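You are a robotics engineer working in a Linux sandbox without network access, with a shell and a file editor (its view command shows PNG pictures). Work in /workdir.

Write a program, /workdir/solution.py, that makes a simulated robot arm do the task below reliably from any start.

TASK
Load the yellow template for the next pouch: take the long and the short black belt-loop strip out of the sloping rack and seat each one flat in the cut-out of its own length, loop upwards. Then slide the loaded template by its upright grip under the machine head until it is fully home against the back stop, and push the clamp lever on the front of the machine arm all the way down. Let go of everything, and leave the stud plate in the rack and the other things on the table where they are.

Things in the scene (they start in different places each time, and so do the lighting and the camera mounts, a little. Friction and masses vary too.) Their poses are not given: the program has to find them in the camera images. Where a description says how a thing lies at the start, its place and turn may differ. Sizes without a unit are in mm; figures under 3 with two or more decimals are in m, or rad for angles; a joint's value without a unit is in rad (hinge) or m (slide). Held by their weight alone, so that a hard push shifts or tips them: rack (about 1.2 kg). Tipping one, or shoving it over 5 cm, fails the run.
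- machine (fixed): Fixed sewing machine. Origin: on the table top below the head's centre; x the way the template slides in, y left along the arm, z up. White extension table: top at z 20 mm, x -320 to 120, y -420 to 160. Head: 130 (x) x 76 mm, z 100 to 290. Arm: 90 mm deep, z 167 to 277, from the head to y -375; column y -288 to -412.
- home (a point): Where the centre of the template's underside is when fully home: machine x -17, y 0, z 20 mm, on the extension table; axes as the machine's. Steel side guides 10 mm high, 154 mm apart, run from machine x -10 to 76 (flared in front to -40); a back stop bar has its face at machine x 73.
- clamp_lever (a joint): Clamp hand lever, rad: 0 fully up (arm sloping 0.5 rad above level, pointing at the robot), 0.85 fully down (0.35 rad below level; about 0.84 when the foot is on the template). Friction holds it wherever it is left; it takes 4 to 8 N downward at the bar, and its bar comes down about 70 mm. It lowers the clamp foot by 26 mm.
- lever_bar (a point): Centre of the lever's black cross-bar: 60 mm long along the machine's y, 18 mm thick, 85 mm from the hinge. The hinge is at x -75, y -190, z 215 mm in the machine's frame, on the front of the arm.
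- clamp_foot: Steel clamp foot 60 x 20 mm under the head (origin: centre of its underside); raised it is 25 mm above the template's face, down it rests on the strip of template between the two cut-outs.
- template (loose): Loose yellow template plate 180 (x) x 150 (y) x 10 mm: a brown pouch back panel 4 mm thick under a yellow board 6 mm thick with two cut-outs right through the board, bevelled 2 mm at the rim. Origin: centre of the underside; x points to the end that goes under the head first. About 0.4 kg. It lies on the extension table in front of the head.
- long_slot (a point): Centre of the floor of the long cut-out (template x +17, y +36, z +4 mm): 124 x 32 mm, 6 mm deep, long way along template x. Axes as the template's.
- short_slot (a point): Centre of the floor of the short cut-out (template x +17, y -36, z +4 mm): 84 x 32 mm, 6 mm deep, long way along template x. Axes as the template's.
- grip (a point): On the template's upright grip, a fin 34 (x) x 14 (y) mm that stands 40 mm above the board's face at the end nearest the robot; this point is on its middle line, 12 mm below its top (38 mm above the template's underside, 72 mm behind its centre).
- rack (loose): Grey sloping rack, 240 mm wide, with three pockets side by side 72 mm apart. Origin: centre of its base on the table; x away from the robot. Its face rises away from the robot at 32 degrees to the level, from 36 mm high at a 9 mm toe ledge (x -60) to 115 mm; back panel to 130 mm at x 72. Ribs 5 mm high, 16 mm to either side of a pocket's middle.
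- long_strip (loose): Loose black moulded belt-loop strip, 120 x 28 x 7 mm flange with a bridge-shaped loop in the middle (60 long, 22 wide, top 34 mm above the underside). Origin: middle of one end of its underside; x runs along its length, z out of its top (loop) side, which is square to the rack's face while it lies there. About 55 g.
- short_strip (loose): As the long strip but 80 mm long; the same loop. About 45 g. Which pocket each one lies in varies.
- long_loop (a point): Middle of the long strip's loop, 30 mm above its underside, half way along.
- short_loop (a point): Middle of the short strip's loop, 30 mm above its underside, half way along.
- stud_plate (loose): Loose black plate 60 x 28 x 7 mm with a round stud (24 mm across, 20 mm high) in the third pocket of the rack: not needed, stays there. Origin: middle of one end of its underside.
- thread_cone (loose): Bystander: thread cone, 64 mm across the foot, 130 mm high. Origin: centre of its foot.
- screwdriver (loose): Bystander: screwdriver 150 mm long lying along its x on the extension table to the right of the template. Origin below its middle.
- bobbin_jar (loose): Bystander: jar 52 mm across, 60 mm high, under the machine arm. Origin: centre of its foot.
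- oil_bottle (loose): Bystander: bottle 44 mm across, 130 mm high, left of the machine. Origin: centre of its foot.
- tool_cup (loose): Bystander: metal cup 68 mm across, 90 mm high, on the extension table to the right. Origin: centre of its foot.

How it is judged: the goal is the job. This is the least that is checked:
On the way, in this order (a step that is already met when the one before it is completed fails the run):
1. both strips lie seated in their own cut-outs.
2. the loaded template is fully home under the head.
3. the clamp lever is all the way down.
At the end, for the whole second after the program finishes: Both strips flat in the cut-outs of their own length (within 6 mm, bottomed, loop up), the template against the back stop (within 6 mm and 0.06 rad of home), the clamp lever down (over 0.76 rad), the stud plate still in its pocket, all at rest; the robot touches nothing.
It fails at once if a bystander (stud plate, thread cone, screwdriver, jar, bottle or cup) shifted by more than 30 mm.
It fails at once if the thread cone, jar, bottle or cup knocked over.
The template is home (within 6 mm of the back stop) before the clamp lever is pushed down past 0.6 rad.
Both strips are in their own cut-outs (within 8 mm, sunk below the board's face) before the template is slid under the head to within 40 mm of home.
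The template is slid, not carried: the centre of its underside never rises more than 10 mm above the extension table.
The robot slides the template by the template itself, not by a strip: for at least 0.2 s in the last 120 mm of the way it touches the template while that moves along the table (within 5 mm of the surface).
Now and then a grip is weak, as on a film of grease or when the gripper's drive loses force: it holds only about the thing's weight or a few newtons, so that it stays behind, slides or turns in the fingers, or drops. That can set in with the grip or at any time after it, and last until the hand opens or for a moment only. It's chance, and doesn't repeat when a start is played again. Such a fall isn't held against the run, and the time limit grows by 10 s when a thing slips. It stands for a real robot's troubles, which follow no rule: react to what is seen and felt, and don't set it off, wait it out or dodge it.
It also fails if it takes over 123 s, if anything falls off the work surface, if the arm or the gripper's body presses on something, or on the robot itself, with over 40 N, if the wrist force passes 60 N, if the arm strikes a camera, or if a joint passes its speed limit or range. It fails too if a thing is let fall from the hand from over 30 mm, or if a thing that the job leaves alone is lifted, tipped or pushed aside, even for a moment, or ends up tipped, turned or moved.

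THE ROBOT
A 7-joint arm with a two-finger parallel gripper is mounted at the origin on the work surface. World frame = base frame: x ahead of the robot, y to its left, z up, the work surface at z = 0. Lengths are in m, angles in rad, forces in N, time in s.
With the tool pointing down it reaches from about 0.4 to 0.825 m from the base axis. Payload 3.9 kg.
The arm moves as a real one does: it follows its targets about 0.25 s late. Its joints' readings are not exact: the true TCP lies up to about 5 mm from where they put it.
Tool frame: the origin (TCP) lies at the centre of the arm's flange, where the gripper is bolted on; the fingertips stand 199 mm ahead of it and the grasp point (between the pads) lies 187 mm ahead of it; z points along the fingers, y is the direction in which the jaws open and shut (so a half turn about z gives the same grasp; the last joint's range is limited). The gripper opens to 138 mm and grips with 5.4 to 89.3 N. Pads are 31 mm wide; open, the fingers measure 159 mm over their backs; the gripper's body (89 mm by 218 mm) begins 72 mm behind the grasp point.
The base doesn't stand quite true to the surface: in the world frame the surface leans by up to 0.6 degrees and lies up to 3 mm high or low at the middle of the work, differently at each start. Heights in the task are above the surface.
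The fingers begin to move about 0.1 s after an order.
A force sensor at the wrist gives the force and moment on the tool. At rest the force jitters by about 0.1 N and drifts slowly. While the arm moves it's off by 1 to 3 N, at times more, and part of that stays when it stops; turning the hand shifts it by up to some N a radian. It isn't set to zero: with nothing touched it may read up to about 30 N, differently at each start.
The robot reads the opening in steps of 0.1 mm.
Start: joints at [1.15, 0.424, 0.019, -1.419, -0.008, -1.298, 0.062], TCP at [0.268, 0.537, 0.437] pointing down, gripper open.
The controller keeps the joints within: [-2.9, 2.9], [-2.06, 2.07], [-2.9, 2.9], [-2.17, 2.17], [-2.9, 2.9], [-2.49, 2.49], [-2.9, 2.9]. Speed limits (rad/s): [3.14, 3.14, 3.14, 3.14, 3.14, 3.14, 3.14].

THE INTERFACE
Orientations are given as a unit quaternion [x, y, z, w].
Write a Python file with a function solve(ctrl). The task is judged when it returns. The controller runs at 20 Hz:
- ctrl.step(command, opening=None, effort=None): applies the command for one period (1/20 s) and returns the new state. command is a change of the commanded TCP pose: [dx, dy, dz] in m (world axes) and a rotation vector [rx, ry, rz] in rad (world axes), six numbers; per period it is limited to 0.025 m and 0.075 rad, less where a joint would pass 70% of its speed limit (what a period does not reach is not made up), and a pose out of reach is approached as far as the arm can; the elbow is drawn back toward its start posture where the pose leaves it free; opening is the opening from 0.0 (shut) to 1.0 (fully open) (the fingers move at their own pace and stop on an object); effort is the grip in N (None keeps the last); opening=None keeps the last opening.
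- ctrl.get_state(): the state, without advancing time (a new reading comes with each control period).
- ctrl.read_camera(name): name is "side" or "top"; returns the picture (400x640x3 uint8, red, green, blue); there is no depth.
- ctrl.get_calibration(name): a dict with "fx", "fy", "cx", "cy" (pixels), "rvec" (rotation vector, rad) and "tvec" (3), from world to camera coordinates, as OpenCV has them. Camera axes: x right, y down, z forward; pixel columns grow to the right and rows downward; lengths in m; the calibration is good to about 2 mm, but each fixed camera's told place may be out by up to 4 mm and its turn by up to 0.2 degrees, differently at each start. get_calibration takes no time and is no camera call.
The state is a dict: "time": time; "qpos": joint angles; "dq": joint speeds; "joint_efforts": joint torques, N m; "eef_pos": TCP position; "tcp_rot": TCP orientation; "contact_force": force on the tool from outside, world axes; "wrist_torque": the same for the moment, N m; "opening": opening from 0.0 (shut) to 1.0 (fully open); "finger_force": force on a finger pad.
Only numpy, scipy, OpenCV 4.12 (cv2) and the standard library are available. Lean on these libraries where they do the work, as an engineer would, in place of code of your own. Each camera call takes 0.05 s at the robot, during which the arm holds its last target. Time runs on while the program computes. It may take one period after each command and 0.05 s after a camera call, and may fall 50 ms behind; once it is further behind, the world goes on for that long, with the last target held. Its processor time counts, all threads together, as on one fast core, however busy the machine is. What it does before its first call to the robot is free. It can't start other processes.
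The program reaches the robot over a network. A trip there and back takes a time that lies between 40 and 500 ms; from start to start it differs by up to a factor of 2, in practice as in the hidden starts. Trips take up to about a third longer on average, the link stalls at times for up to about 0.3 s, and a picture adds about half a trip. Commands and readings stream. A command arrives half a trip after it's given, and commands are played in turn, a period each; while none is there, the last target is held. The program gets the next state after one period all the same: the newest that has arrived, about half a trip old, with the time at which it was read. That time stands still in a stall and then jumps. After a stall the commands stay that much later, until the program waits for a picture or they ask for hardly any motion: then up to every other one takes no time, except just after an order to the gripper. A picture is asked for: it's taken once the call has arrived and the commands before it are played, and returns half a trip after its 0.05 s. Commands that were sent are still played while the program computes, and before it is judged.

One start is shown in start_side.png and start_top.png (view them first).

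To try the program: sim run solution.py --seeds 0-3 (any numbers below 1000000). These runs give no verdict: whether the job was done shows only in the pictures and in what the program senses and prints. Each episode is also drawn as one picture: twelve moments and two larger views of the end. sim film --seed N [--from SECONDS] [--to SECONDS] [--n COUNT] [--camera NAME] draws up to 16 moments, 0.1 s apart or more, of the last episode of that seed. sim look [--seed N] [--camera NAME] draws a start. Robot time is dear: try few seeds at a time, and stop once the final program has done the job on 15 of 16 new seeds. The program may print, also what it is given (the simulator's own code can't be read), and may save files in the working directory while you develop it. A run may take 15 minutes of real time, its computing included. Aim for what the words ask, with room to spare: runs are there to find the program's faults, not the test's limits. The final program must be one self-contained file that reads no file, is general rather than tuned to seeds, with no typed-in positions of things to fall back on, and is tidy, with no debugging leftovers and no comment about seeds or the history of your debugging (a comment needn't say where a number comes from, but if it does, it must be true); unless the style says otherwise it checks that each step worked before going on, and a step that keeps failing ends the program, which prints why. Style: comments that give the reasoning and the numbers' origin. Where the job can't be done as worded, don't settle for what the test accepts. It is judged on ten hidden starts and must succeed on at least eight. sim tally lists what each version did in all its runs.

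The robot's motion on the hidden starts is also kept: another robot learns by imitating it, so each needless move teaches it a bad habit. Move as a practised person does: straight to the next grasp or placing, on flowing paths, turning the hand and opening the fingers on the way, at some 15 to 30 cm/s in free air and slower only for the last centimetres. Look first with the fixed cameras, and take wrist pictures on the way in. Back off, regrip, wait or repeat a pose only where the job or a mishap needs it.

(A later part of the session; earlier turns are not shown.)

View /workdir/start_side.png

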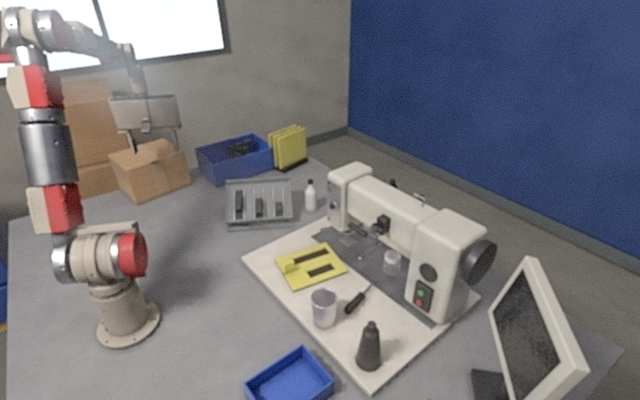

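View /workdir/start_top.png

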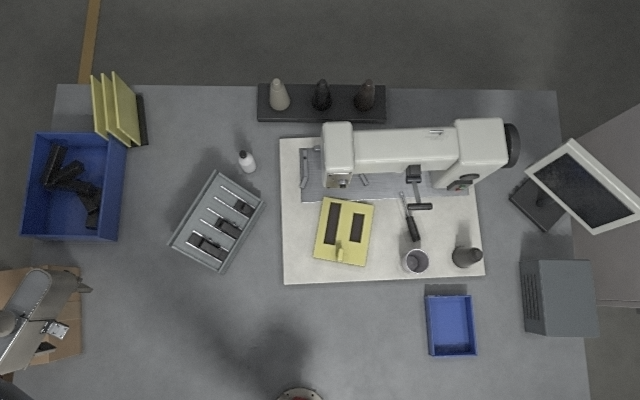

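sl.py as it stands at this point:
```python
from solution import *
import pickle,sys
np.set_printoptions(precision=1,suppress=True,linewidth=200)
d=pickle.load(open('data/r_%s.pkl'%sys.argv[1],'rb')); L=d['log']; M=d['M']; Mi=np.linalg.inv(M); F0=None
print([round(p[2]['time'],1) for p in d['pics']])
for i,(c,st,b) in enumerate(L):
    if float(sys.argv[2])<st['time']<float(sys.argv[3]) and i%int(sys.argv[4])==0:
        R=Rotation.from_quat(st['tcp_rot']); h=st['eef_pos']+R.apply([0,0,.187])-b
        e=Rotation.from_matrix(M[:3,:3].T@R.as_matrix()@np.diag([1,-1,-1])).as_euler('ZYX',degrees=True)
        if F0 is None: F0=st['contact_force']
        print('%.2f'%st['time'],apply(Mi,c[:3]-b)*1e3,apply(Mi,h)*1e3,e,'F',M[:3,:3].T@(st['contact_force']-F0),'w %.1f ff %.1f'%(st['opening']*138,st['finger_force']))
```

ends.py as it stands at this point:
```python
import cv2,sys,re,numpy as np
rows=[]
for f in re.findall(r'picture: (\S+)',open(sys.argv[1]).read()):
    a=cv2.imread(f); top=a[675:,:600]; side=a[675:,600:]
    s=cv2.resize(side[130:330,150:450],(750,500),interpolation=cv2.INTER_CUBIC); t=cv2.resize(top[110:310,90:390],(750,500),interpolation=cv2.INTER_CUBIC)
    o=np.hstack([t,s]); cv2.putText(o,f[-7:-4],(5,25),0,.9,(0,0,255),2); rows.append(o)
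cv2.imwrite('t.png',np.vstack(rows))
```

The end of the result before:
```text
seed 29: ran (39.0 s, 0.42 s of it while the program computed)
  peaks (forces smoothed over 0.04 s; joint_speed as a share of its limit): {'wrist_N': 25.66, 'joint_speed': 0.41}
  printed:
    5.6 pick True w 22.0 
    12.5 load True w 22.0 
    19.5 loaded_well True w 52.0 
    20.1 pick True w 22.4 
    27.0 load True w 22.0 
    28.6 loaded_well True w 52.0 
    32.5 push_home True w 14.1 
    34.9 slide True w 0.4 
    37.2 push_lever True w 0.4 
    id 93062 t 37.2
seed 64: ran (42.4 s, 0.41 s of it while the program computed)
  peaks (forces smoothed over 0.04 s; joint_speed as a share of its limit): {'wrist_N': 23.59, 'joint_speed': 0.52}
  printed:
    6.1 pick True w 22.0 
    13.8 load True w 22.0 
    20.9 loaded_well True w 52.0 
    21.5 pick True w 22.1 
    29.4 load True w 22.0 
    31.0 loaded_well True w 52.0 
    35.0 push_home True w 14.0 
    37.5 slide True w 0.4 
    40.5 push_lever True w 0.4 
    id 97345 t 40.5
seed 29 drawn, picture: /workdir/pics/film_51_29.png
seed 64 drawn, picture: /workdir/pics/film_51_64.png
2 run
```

```bash
cd /workdir && python3 sl.py 93062 14 21 8 2>&1 | grep -v WARN; python3 sl.py 97345 15 22 8 2>&1 | grep -v WARN; python3 ends.py f2.txt 2>&1 | grep -v WARN
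```

View /workdir/t.png

```text
[0.3, 4.1, 9.2, 19.5, 23.6, 28.6, 34.9, 37.6]
14.08 [-255.2  -23.2   60. ] [-255.   -24.8   64.6] [-3.9 -5.1 -0. ] F [0. 0. 0.] w 52.0 ff 0.0
14.50 [-255.2  -23.2   60. ] [-255.2  -23.5   60. ] [-3.7 -5.  -0. ] F [-0.6 -0.   0.8] w 52.0 ff 0.0
14.90 [-255.2  -23.2   60. ] [-255.3  -23.4   59.8] [-3.8 -5.  -0. ] F [-0.8  0.   0.9] w 14.1 ff 13.0
15.29 [-243.1   -8.9   60. ] [-255.3  -23.4   59.8] [-3.8 -5.  -0. ] F [-0.8 -0.1  1. ] w 14.1 ff 13.0
15.70 [-224.5   13.2   60. ] [-249.8  -19.8   59.6] [-3.2 -4.8 -0.5] F [-2.6 -2.7 11.1] w 14.0 ff 13.0
16.08 [-223.   15.   60.] [-232.     1.    59.4] [-1.  -4.8 -0.5] F [-3.4 -2.1 11.1] w 14.0 ff 13.0
16.50 [-220.9   14.9   60.5] [-226.4    5.1   59.4] [-0.6 -4.8 -0.5] F [-2.8 -1.7 11.6] w 14.0 ff 13.0
16.90 [-230.4   28.7  106.2] [-224.8   21.1   58.8] [ 0.7 -4.5  0.2] F [0.4 4.3 0.3] w 49.4 ff 0.0
17.29 [-259.4   99.9  113.4] [-227.7   28.1  101.1] [ 2.8 -5.4  0. ] F [0.7 1.  0.9] w 52.0 ff 0.0
17.70 [-305.4  213.   124.8] [-256.5   96.5  113.7] [17.2 -6.6  0.1] F [-0.5  0.9  1.2] w 52.0 ff 0.0
18.06 [-346.   312.8  134.8] [-294.8  193.2  123.9] [38.1 -8.6 -0.1] F [-0.1  2.   0.2] w 52.0 ff 0.0
18.49 [-363.4  355.6  127.1] [-346.5  302.6  131.5] [ 62.  -10.5   0. ] F [-0.2  2.7 -0.2] w 52.0 ff 0.0
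18.90 [-364.3  357.8   89.2] [-363.2  351.6  127.2] [ 71.9 -11.9  -0. ] F [-1.8  1.8  1.9] w 52.0 ff 0.0
19.72 [-364.3  357.8   84.3] [-363.2  356.8   84.6] [ 72.8 -12.   -0. ] F [-0.7  2.1  0.7] w 52.0 ff 0.0
20.12 [-364.3  357.8   84.3] [-364.5  357.8   84.1] [ 73.1 -12.   -0. ] F [-0.9  2.1  1.1] w 31.0 ff 0.0
20.52 [-365.3  361.7   92.6] [-366.7  357.8   84. ] [ 73.1 -12.   -0. ] F [-0.9  2.5  3. ] w 22.0 ff 8.0
20.92 [-359.6  358.7  133.6] [-369.3  357.8   86.4] [ 73.1 -11.4   0.4] F [-1.   1.9 -0.3] w 22.0 ff 8.0
[0.3, 4.4, 9.7, 20.9, 25.4, 31.0, 37.5, 41.0]
15.39 [-228.1  -29.4   60. ] [-228.4  -30.5   66.7] [  4.  -14.2  -0. ] F [0. 0. 0.] w 52.0 ff 0.0
15.79 [-228.1  -29.4   60. ] [-228.1  -29.4   60.1] [  4.1 -14.   -0. ] F [-0.   0.4  0.8] w 52.0 ff 0.0
16.19 [-228.1  -29.4   60. ] [-228.2  -29.6   59.8] [  4. -14.   0.] F [ 0.1  0.4 -1.9] w 14.0 ff 13.0
16.59 [-226.7  -17.1   60. ] [-228.2  -29.6   59.8] [  4. -14.   0.] F [-0.1  0.   0.9] w 14.0 ff 13.0
16.99 [-223.3   12.6   60. ] [-226.5  -20.1   59.7] [  3.2 -14.1   0.1] F [ 0.  -1.4  1.7] w 14.0 ff 13.0
17.39 [-223.   15.   60.] [-224.1    8.    59.6] [  0.8 -14.    0.1] F [ 0.8 -1.2  4.8] w 14.0 ff 13.0
17.79 [-219.3   14.5   60.5] [-220.2   13.6   59.6] [ -0. -14.  -0.] F [ 0.4 -2.1  6.8] w 14.0 ff 13.0
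18.18 [-234.6   28.4  105. ] [-220.4   16.3   59.1] [  0.2 -13.9   0. ] F [1.7 0.3 0.7] w 43.0 ff 0.0
18.57 [-257.8  100.7  112.3] [-231.2   23.2   95.2] [  1.8 -14.2   0. ] F [-0.5  0.5 -0.9] w 52.0 ff 0.0
18.99 [-295.1  216.6  123.9] [-251.3   84.1  111.5] [ 14.9 -15.9  -0.1] F [ 0.5 -0.5  0.1] w 52.0 ff 0.0
19.38 [-328.5  320.6  134.4] [-284.1  190.9  122.5] [ 37.  -19.   -0.1] F [-1.6  0.6 -0.2] w 52.0 ff 0.0
19.78 [-343.5  367.2  128.9] [-326.2  299.9  130. ] [ 60.1 -21.6   0. ] F [0.7 1.  0.7] w 52.0 ff 0.0
20.19 [-344.5  370.3   90.5] [-346.9  359.8  132. ] [ 72.8 -23.5  -0.2] F [ 0.2 -0.4  1.3] w 52.0 ff 0.0
21.07 [-344.5  370.3   84.3] [-345.   371.2   84.6] [ 74.4 -24.   -0. ] F [-0.2 -0.1  0.4] w 52.0 ff 0.0
21.47 [-344.5  370.3   84.3] [-344.1  369.5   84.1] [ 74.2 -24.   -0. ] F [-0.5  0.4  0.5] w 31.0 ff 0.0
21.88 [-347.2  374.6   92.6] [-348.3  370.    83.9] [ 74.3 -24.   -0.1] F [-1.1 -0.8  4.3] w 22.1 ff 8.0
```

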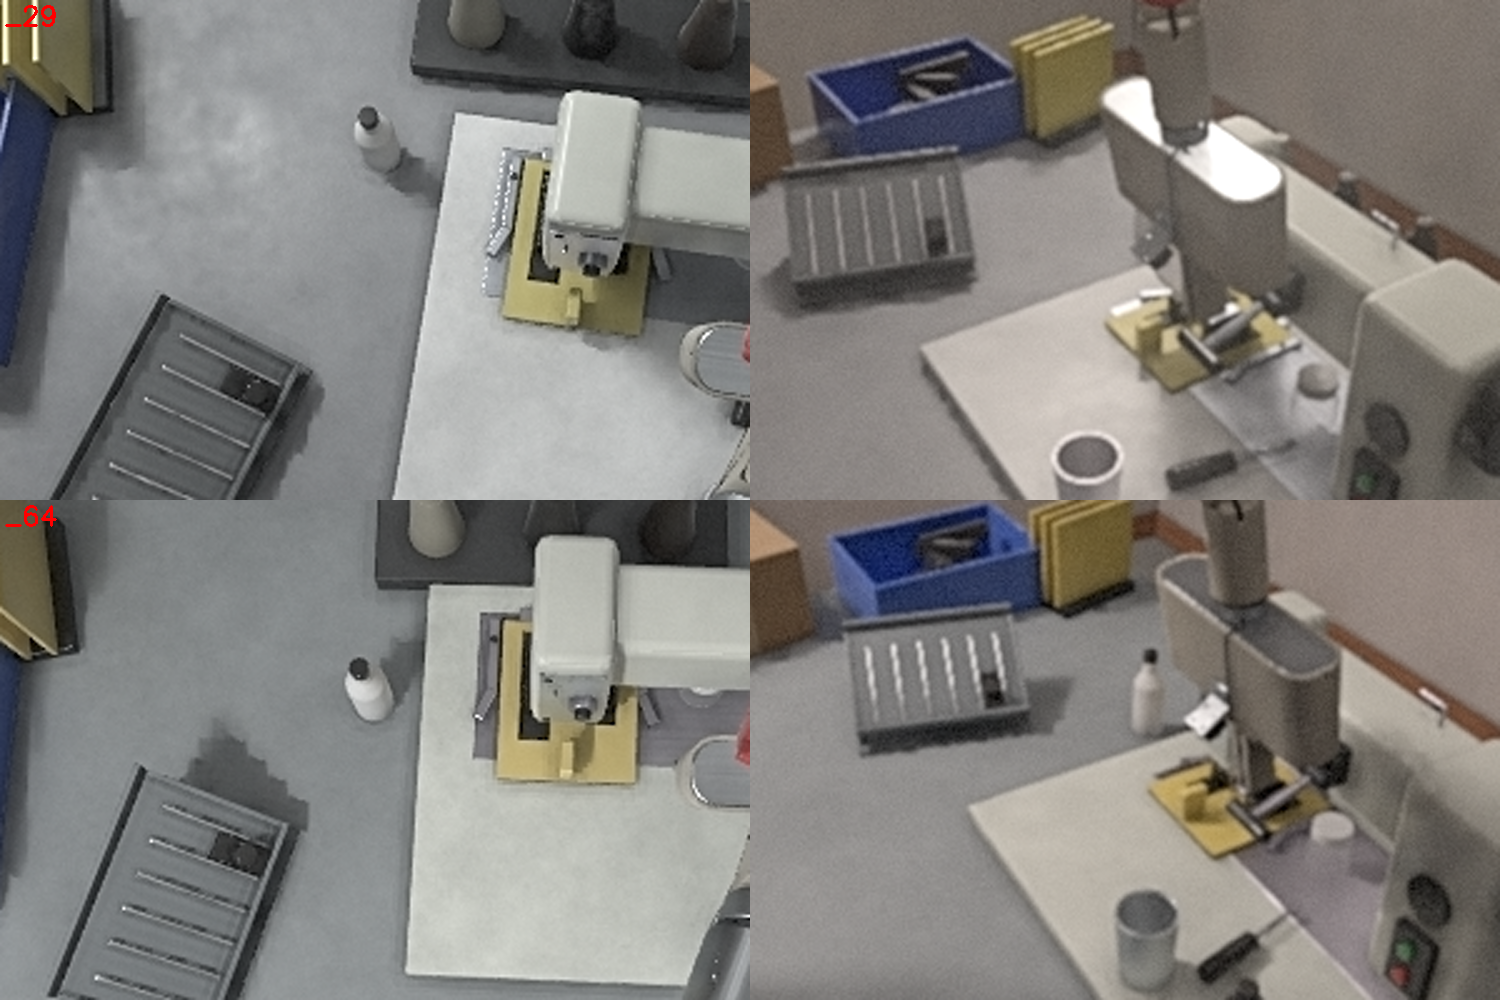

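```bash
cd /workdir && python3 - <<'E'
import ast,re
s=open('solution.py').read(); t=ast.parse(s)
names=set()
for n in ast.walk(t):
    if isinstance(n,(ast.FunctionDef,ast.ClassDef)): names.add(n.name)
    if isinstance(n,ast.Name) and isinstance(n.ctx,ast.Store): names.add(n.id)
    if isinstance(n,ast.Attribute) and isinstance(n.ctx,ast.Store): names.add(n.attr)
    if isinstance(n,ast.alias): names.add(n.asname or n.name)
print([n for n in names if len(re.findall(r'\b%s\b'%n,s))<2])
E
grep -niE 'seed|debug|open\(' solution.py; cp solution.py v_final.py; sim run solution.py --seeds 300-303 2>&1 | grep -v WARN | tee f3.txt; python3 ends.py f3.txt 2>&1 | grep -v WARN
```

View /workdir/t.png

```text
['solve']
seed 300: ran (46.98 s, 0.4 s of it while the program computed)
  peaks (forces smoothed over 0.04 s; joint_speed as a share of its limit): {'wrist_N': 25.5, 'joint_speed': 0.47}
seed 301: ran (37.03 s, 0.38 s of it while the program computed)
  peaks (forces smoothed over 0.04 s; joint_speed as a share of its limit): {'wrist_N': 23.91, 'joint_speed': 0.35}
seed 302: ran (37.43 s, 0.4 s of it while the program computed)
  peaks (forces smoothed over 0.04 s; joint_speed as a share of its limit): {'wrist_N': 28.36, 'joint_speed': 0.43}
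seed 303: ran (35.54 s, 0.41 s of it while the program computed)
  peaks (forces smoothed over 0.04 s; joint_speed as a share of its limit): {'wrist_N': 24.87, 'joint_speed': 0.36}
seed 300 drawn, picture: /workdir/pics/film_55_300.png
seed 301 drawn, picture: /workdir/pics/film_55_301.png
seed 302 drawn, picture: /workdir/pics/film_55_302.png
seed 303 drawn, picture: /workdir/pics/film_55_303.png
4 run
```

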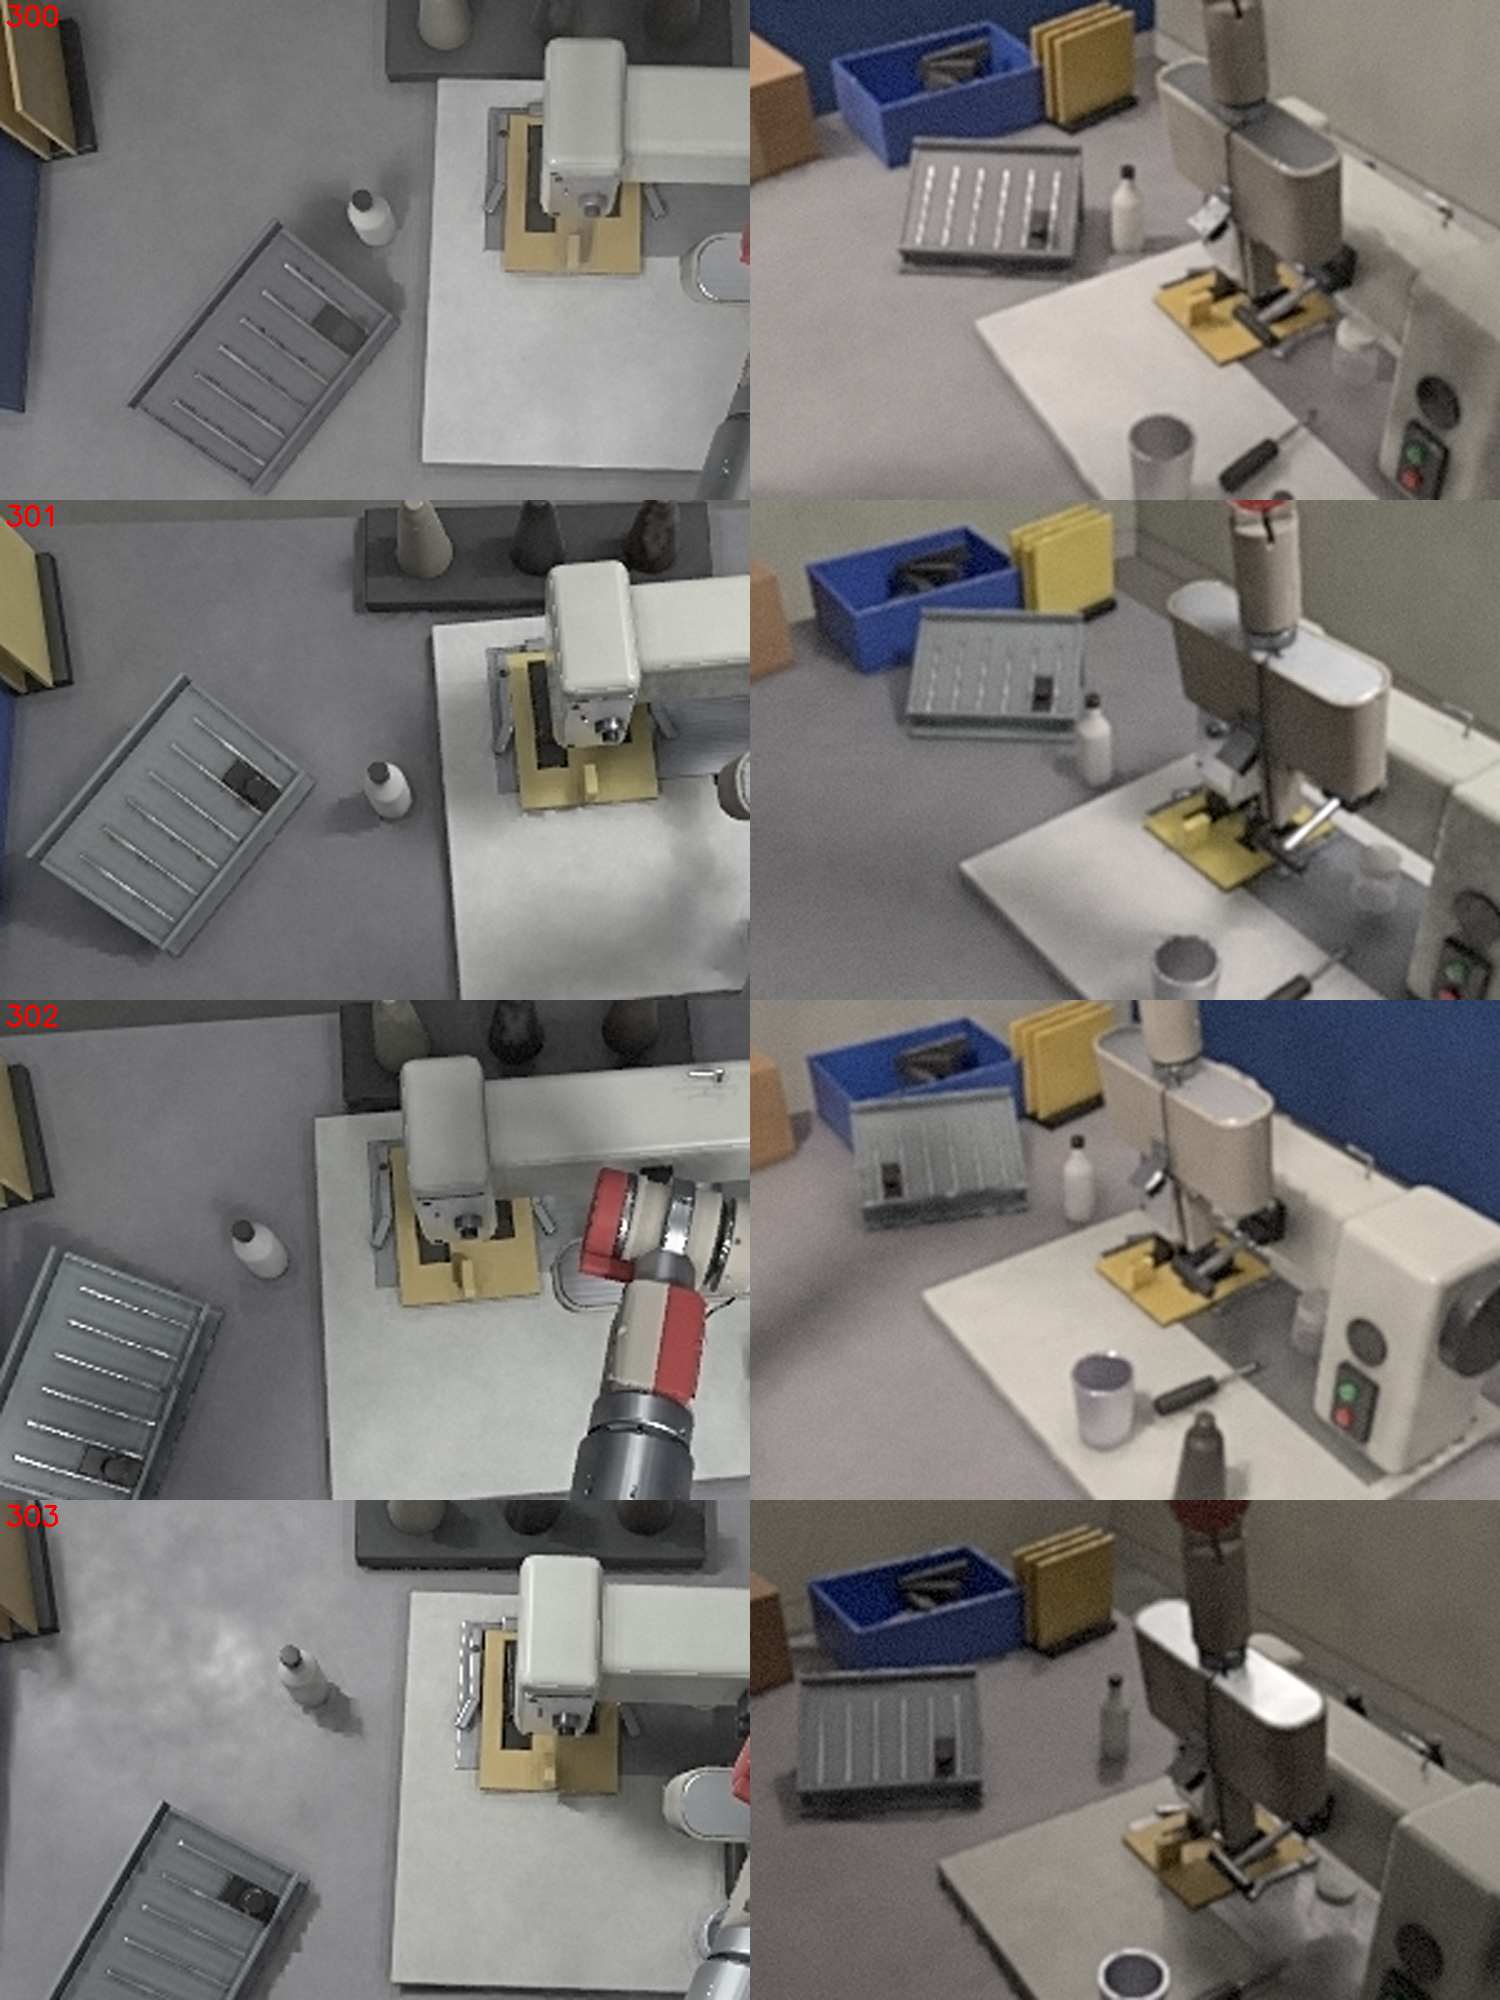

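View /workdir/pics/film_55_300.png

```bash
cd /workdir && sim run solution.py --seeds 304-307 2>&1 | grep -v WARN | tee f4.txt; python3 ends.py f4.txt 2>&1 | grep -v WARN
```

View /workdir/t.png

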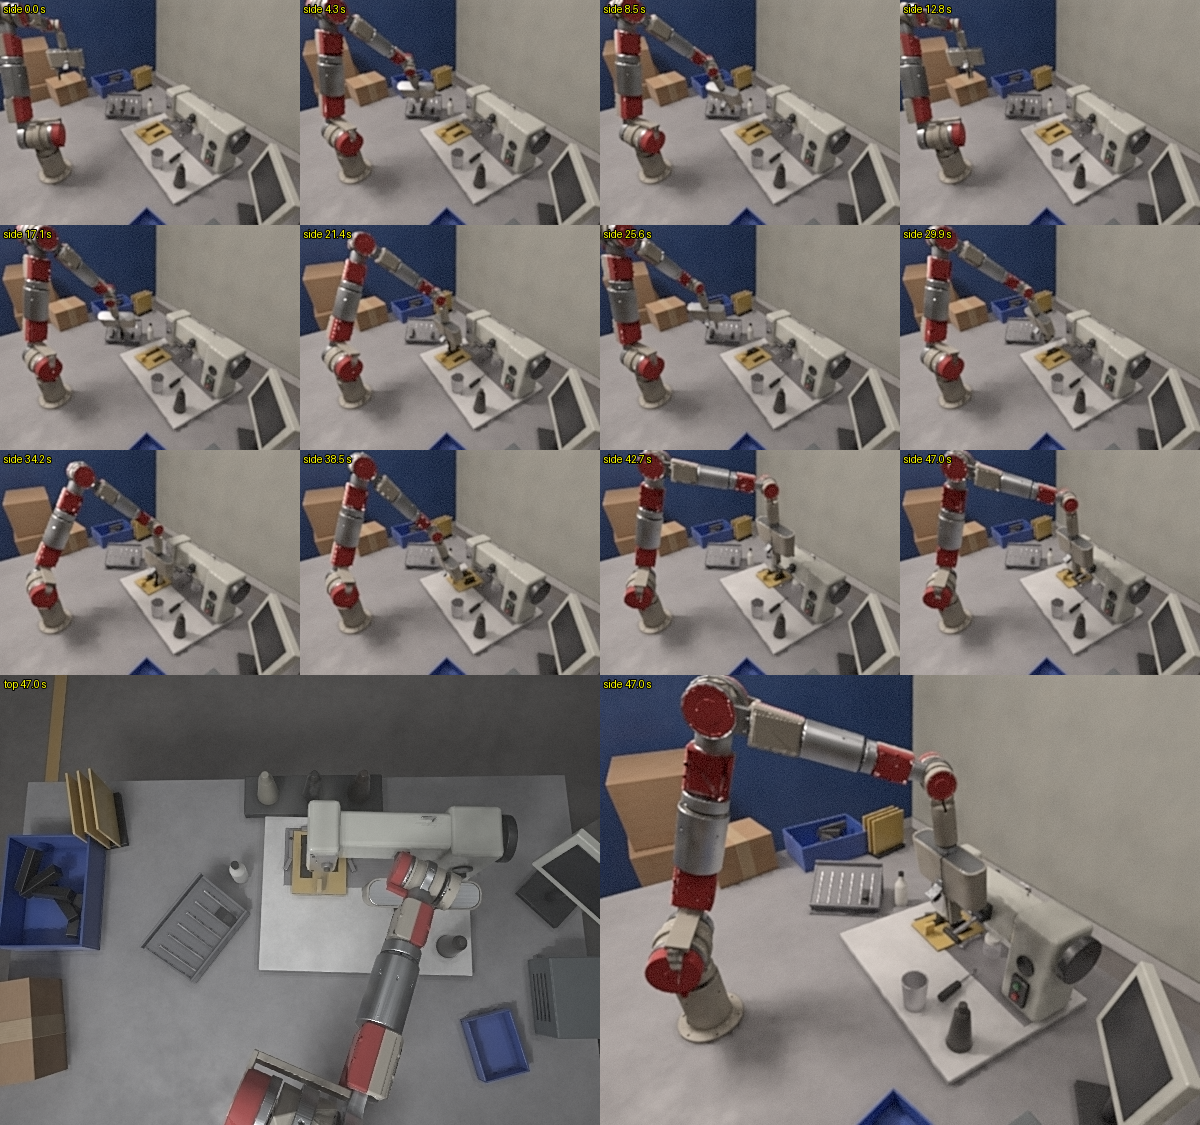

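```text
seed 304: ran (39.48 s, 0.38 s of it while the program computed)
  peaks (forces smoothed over 0.04 s; joint_speed as a share of its limit): {'wrist_N': 23.51, 'joint_speed': 0.37}
seed 305: ran (37.18 s, 0.38 s of it while the program computed)
  peaks (forces smoothed over 0.04 s; joint_speed as a share of its limit): {'wrist_N': 20.95, 'joint_speed': 0.38}
seed 306: ran (22.95 s, 0.64 s of it while the program computed)
  peaks (forces smoothed over 0.04 s; joint_speed as a share of its limit): {'wrist_N': 14.44, 'joint_speed': 0.48}
  printed:
    Stopped: the long strip lies on its side where the hand cannot turn it.
seed 307: ran (37.61 s, 0.41 s of it while the program computed)
  peaks (forces smoothed over 0.04 s; joint_speed as a share of its limit): {'wrist_N': 20.93, 'joint_speed': 0.38}
seed 304 drawn, picture: /workdir/pics/film_59_304.png
seed 305 drawn, picture: /workdir/pics/film_59_305.png
seed 306 drawn, picture: /workdir/pics/film_59_306.png
seed 307 drawn, picture: /workdir/pics/film_59_307.png
4 run
```

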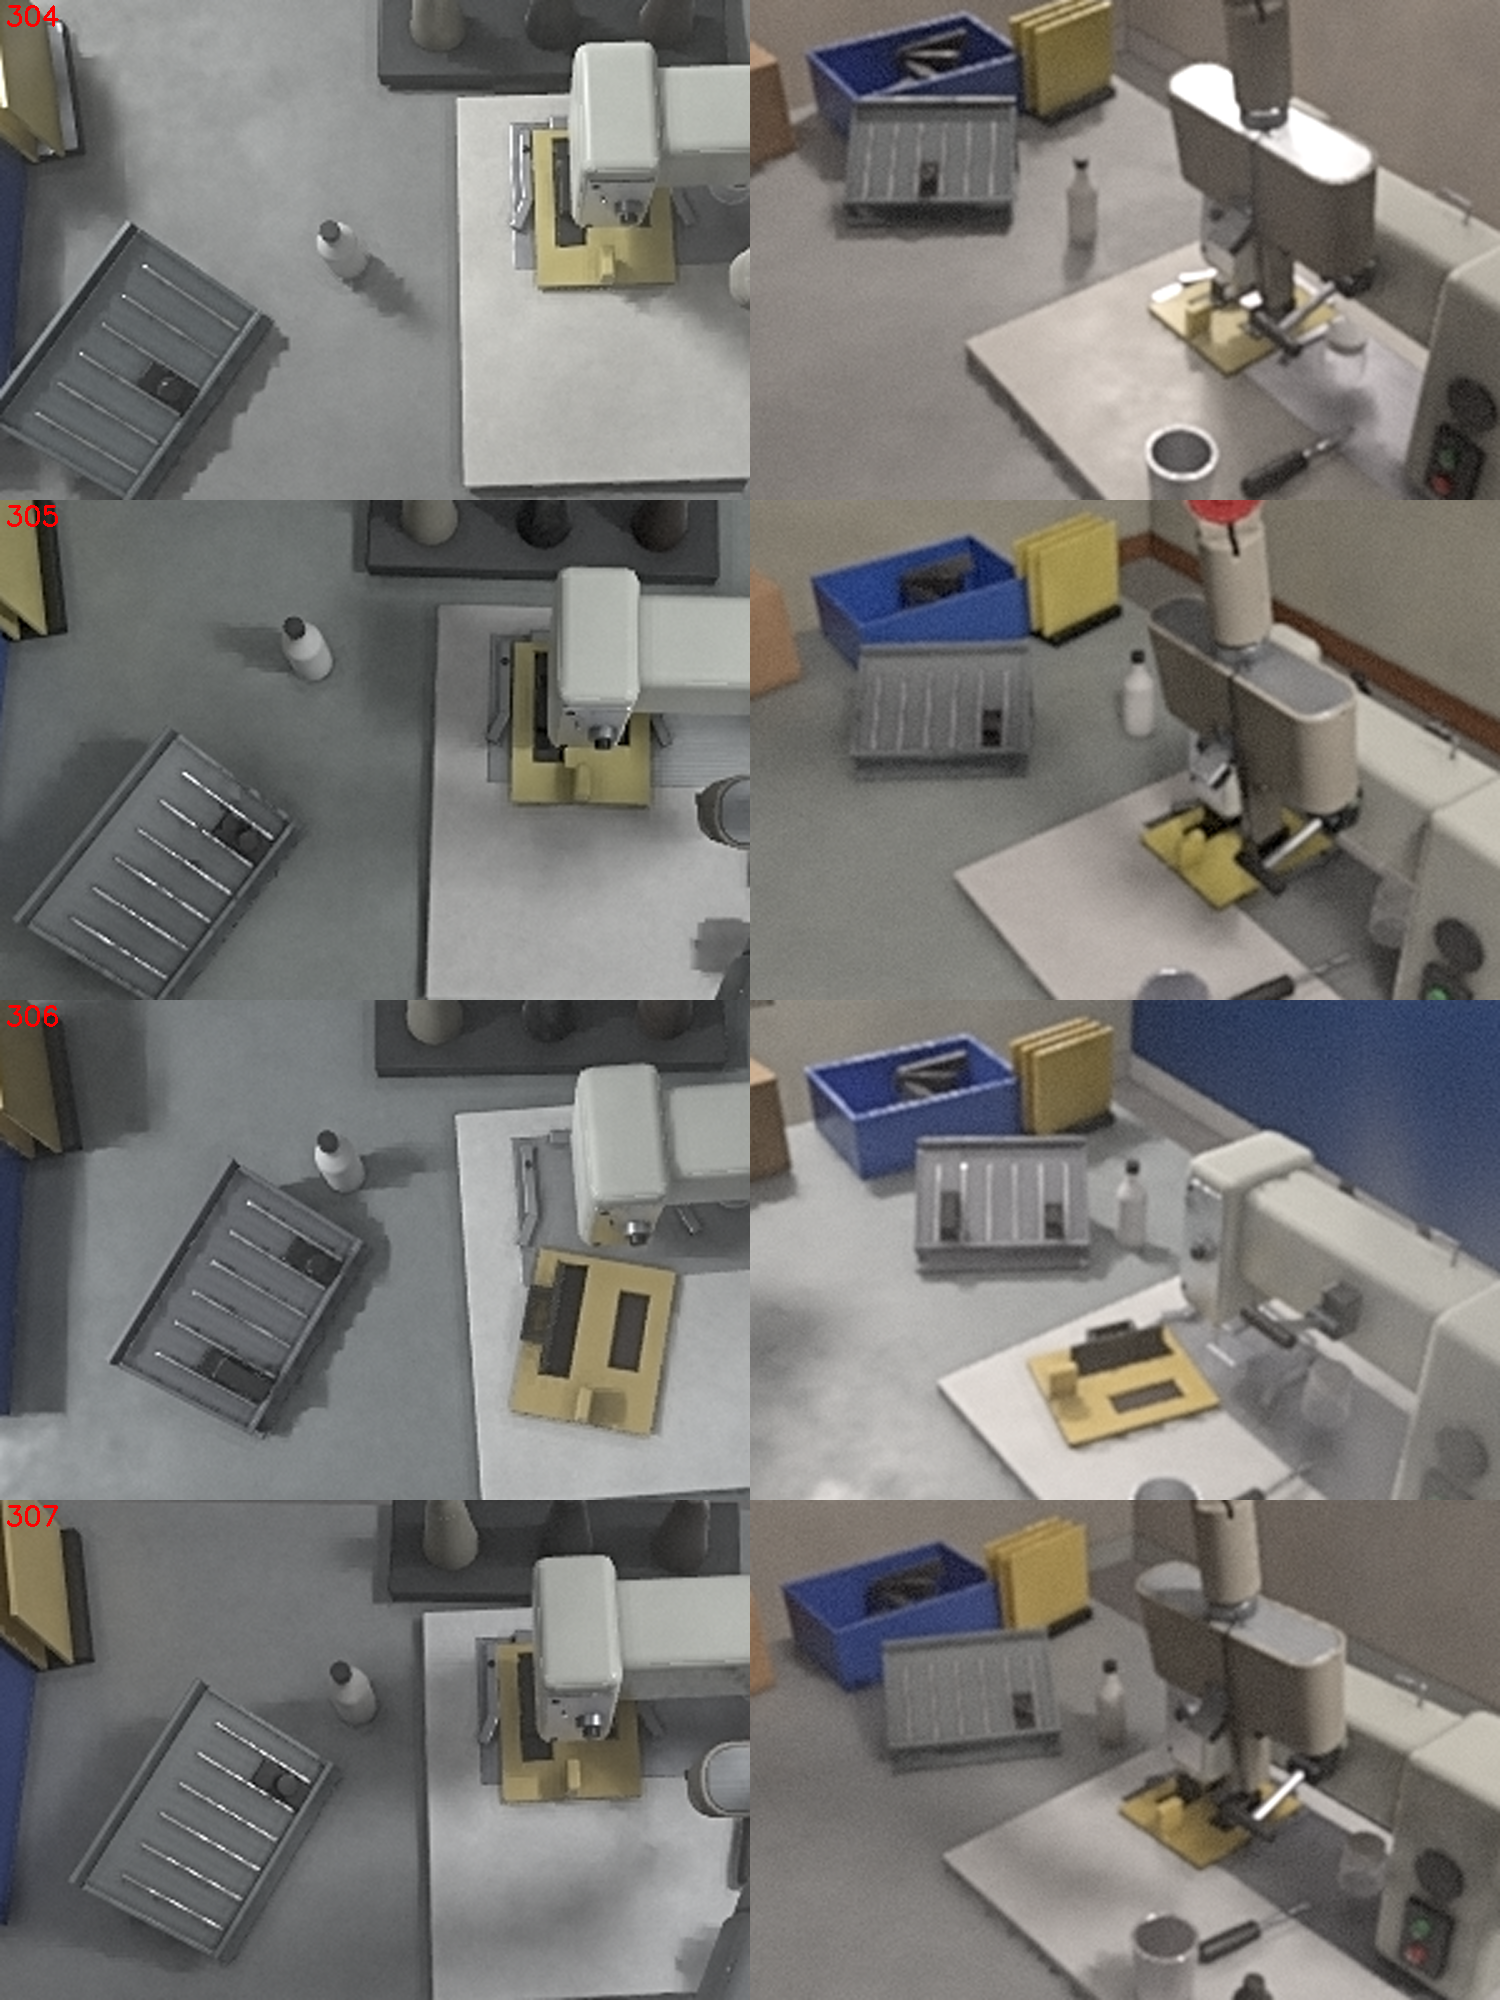

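```bash
cd /workdir && sim film --seed 306 --from 7 --to 22 --n 16 --camera top; sim tally | tail -3
```

```text
picture: /workdir/pics/part_4_306.png
version 18, x.py: 2 runs, on seeds 38,58; peak wrist force 26 N, highest fall 1 mm, largest shift of a thing to be left alone 1 mm
version 19, x.py: 2 runs, on seeds 29,64; peak wrist force 26 N, highest fall 0 mm, largest shift of a thing to be left alone 0 mm
version 20, solution.py as it stands: 8 runs, on seeds 300-307; peak wrist force 28 N, highest fall 1 mm, largest shift of a thing to be left alone 2 mm
```

View /workdir/pics/part_4_306.png

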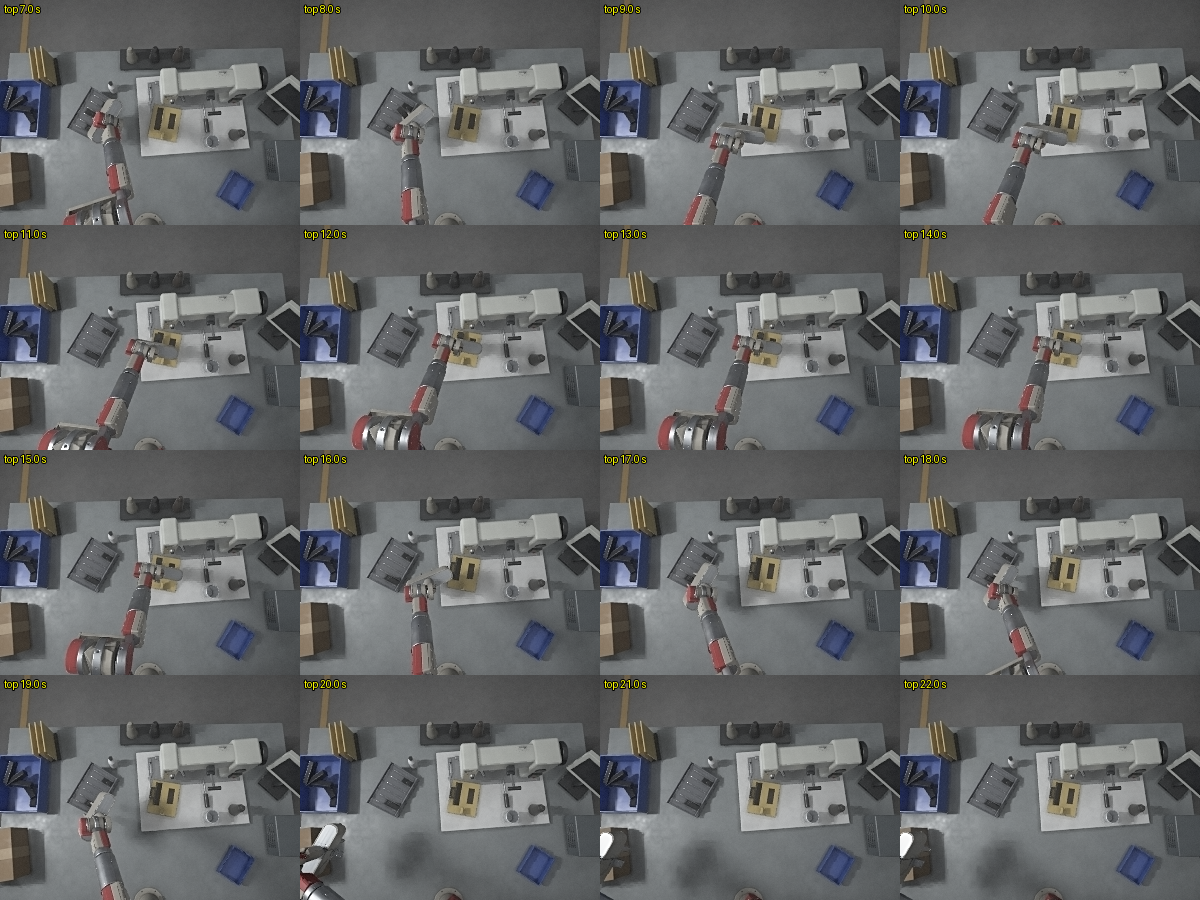

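```bash
cd /workdir && sim film --seed 306 --from 14.3 --to 15.8 --n 16 --camera side; sim film --seed 306 --from 9 --to 14.5 --n 12 --camera side; ls -t pics | head -3
```

```text
picture: /workdir/pics/part_5_306.png
picture: /workdir/pics/part_6_306.png
part_6_306.png
part_5_306.png
part_4_306.png
```

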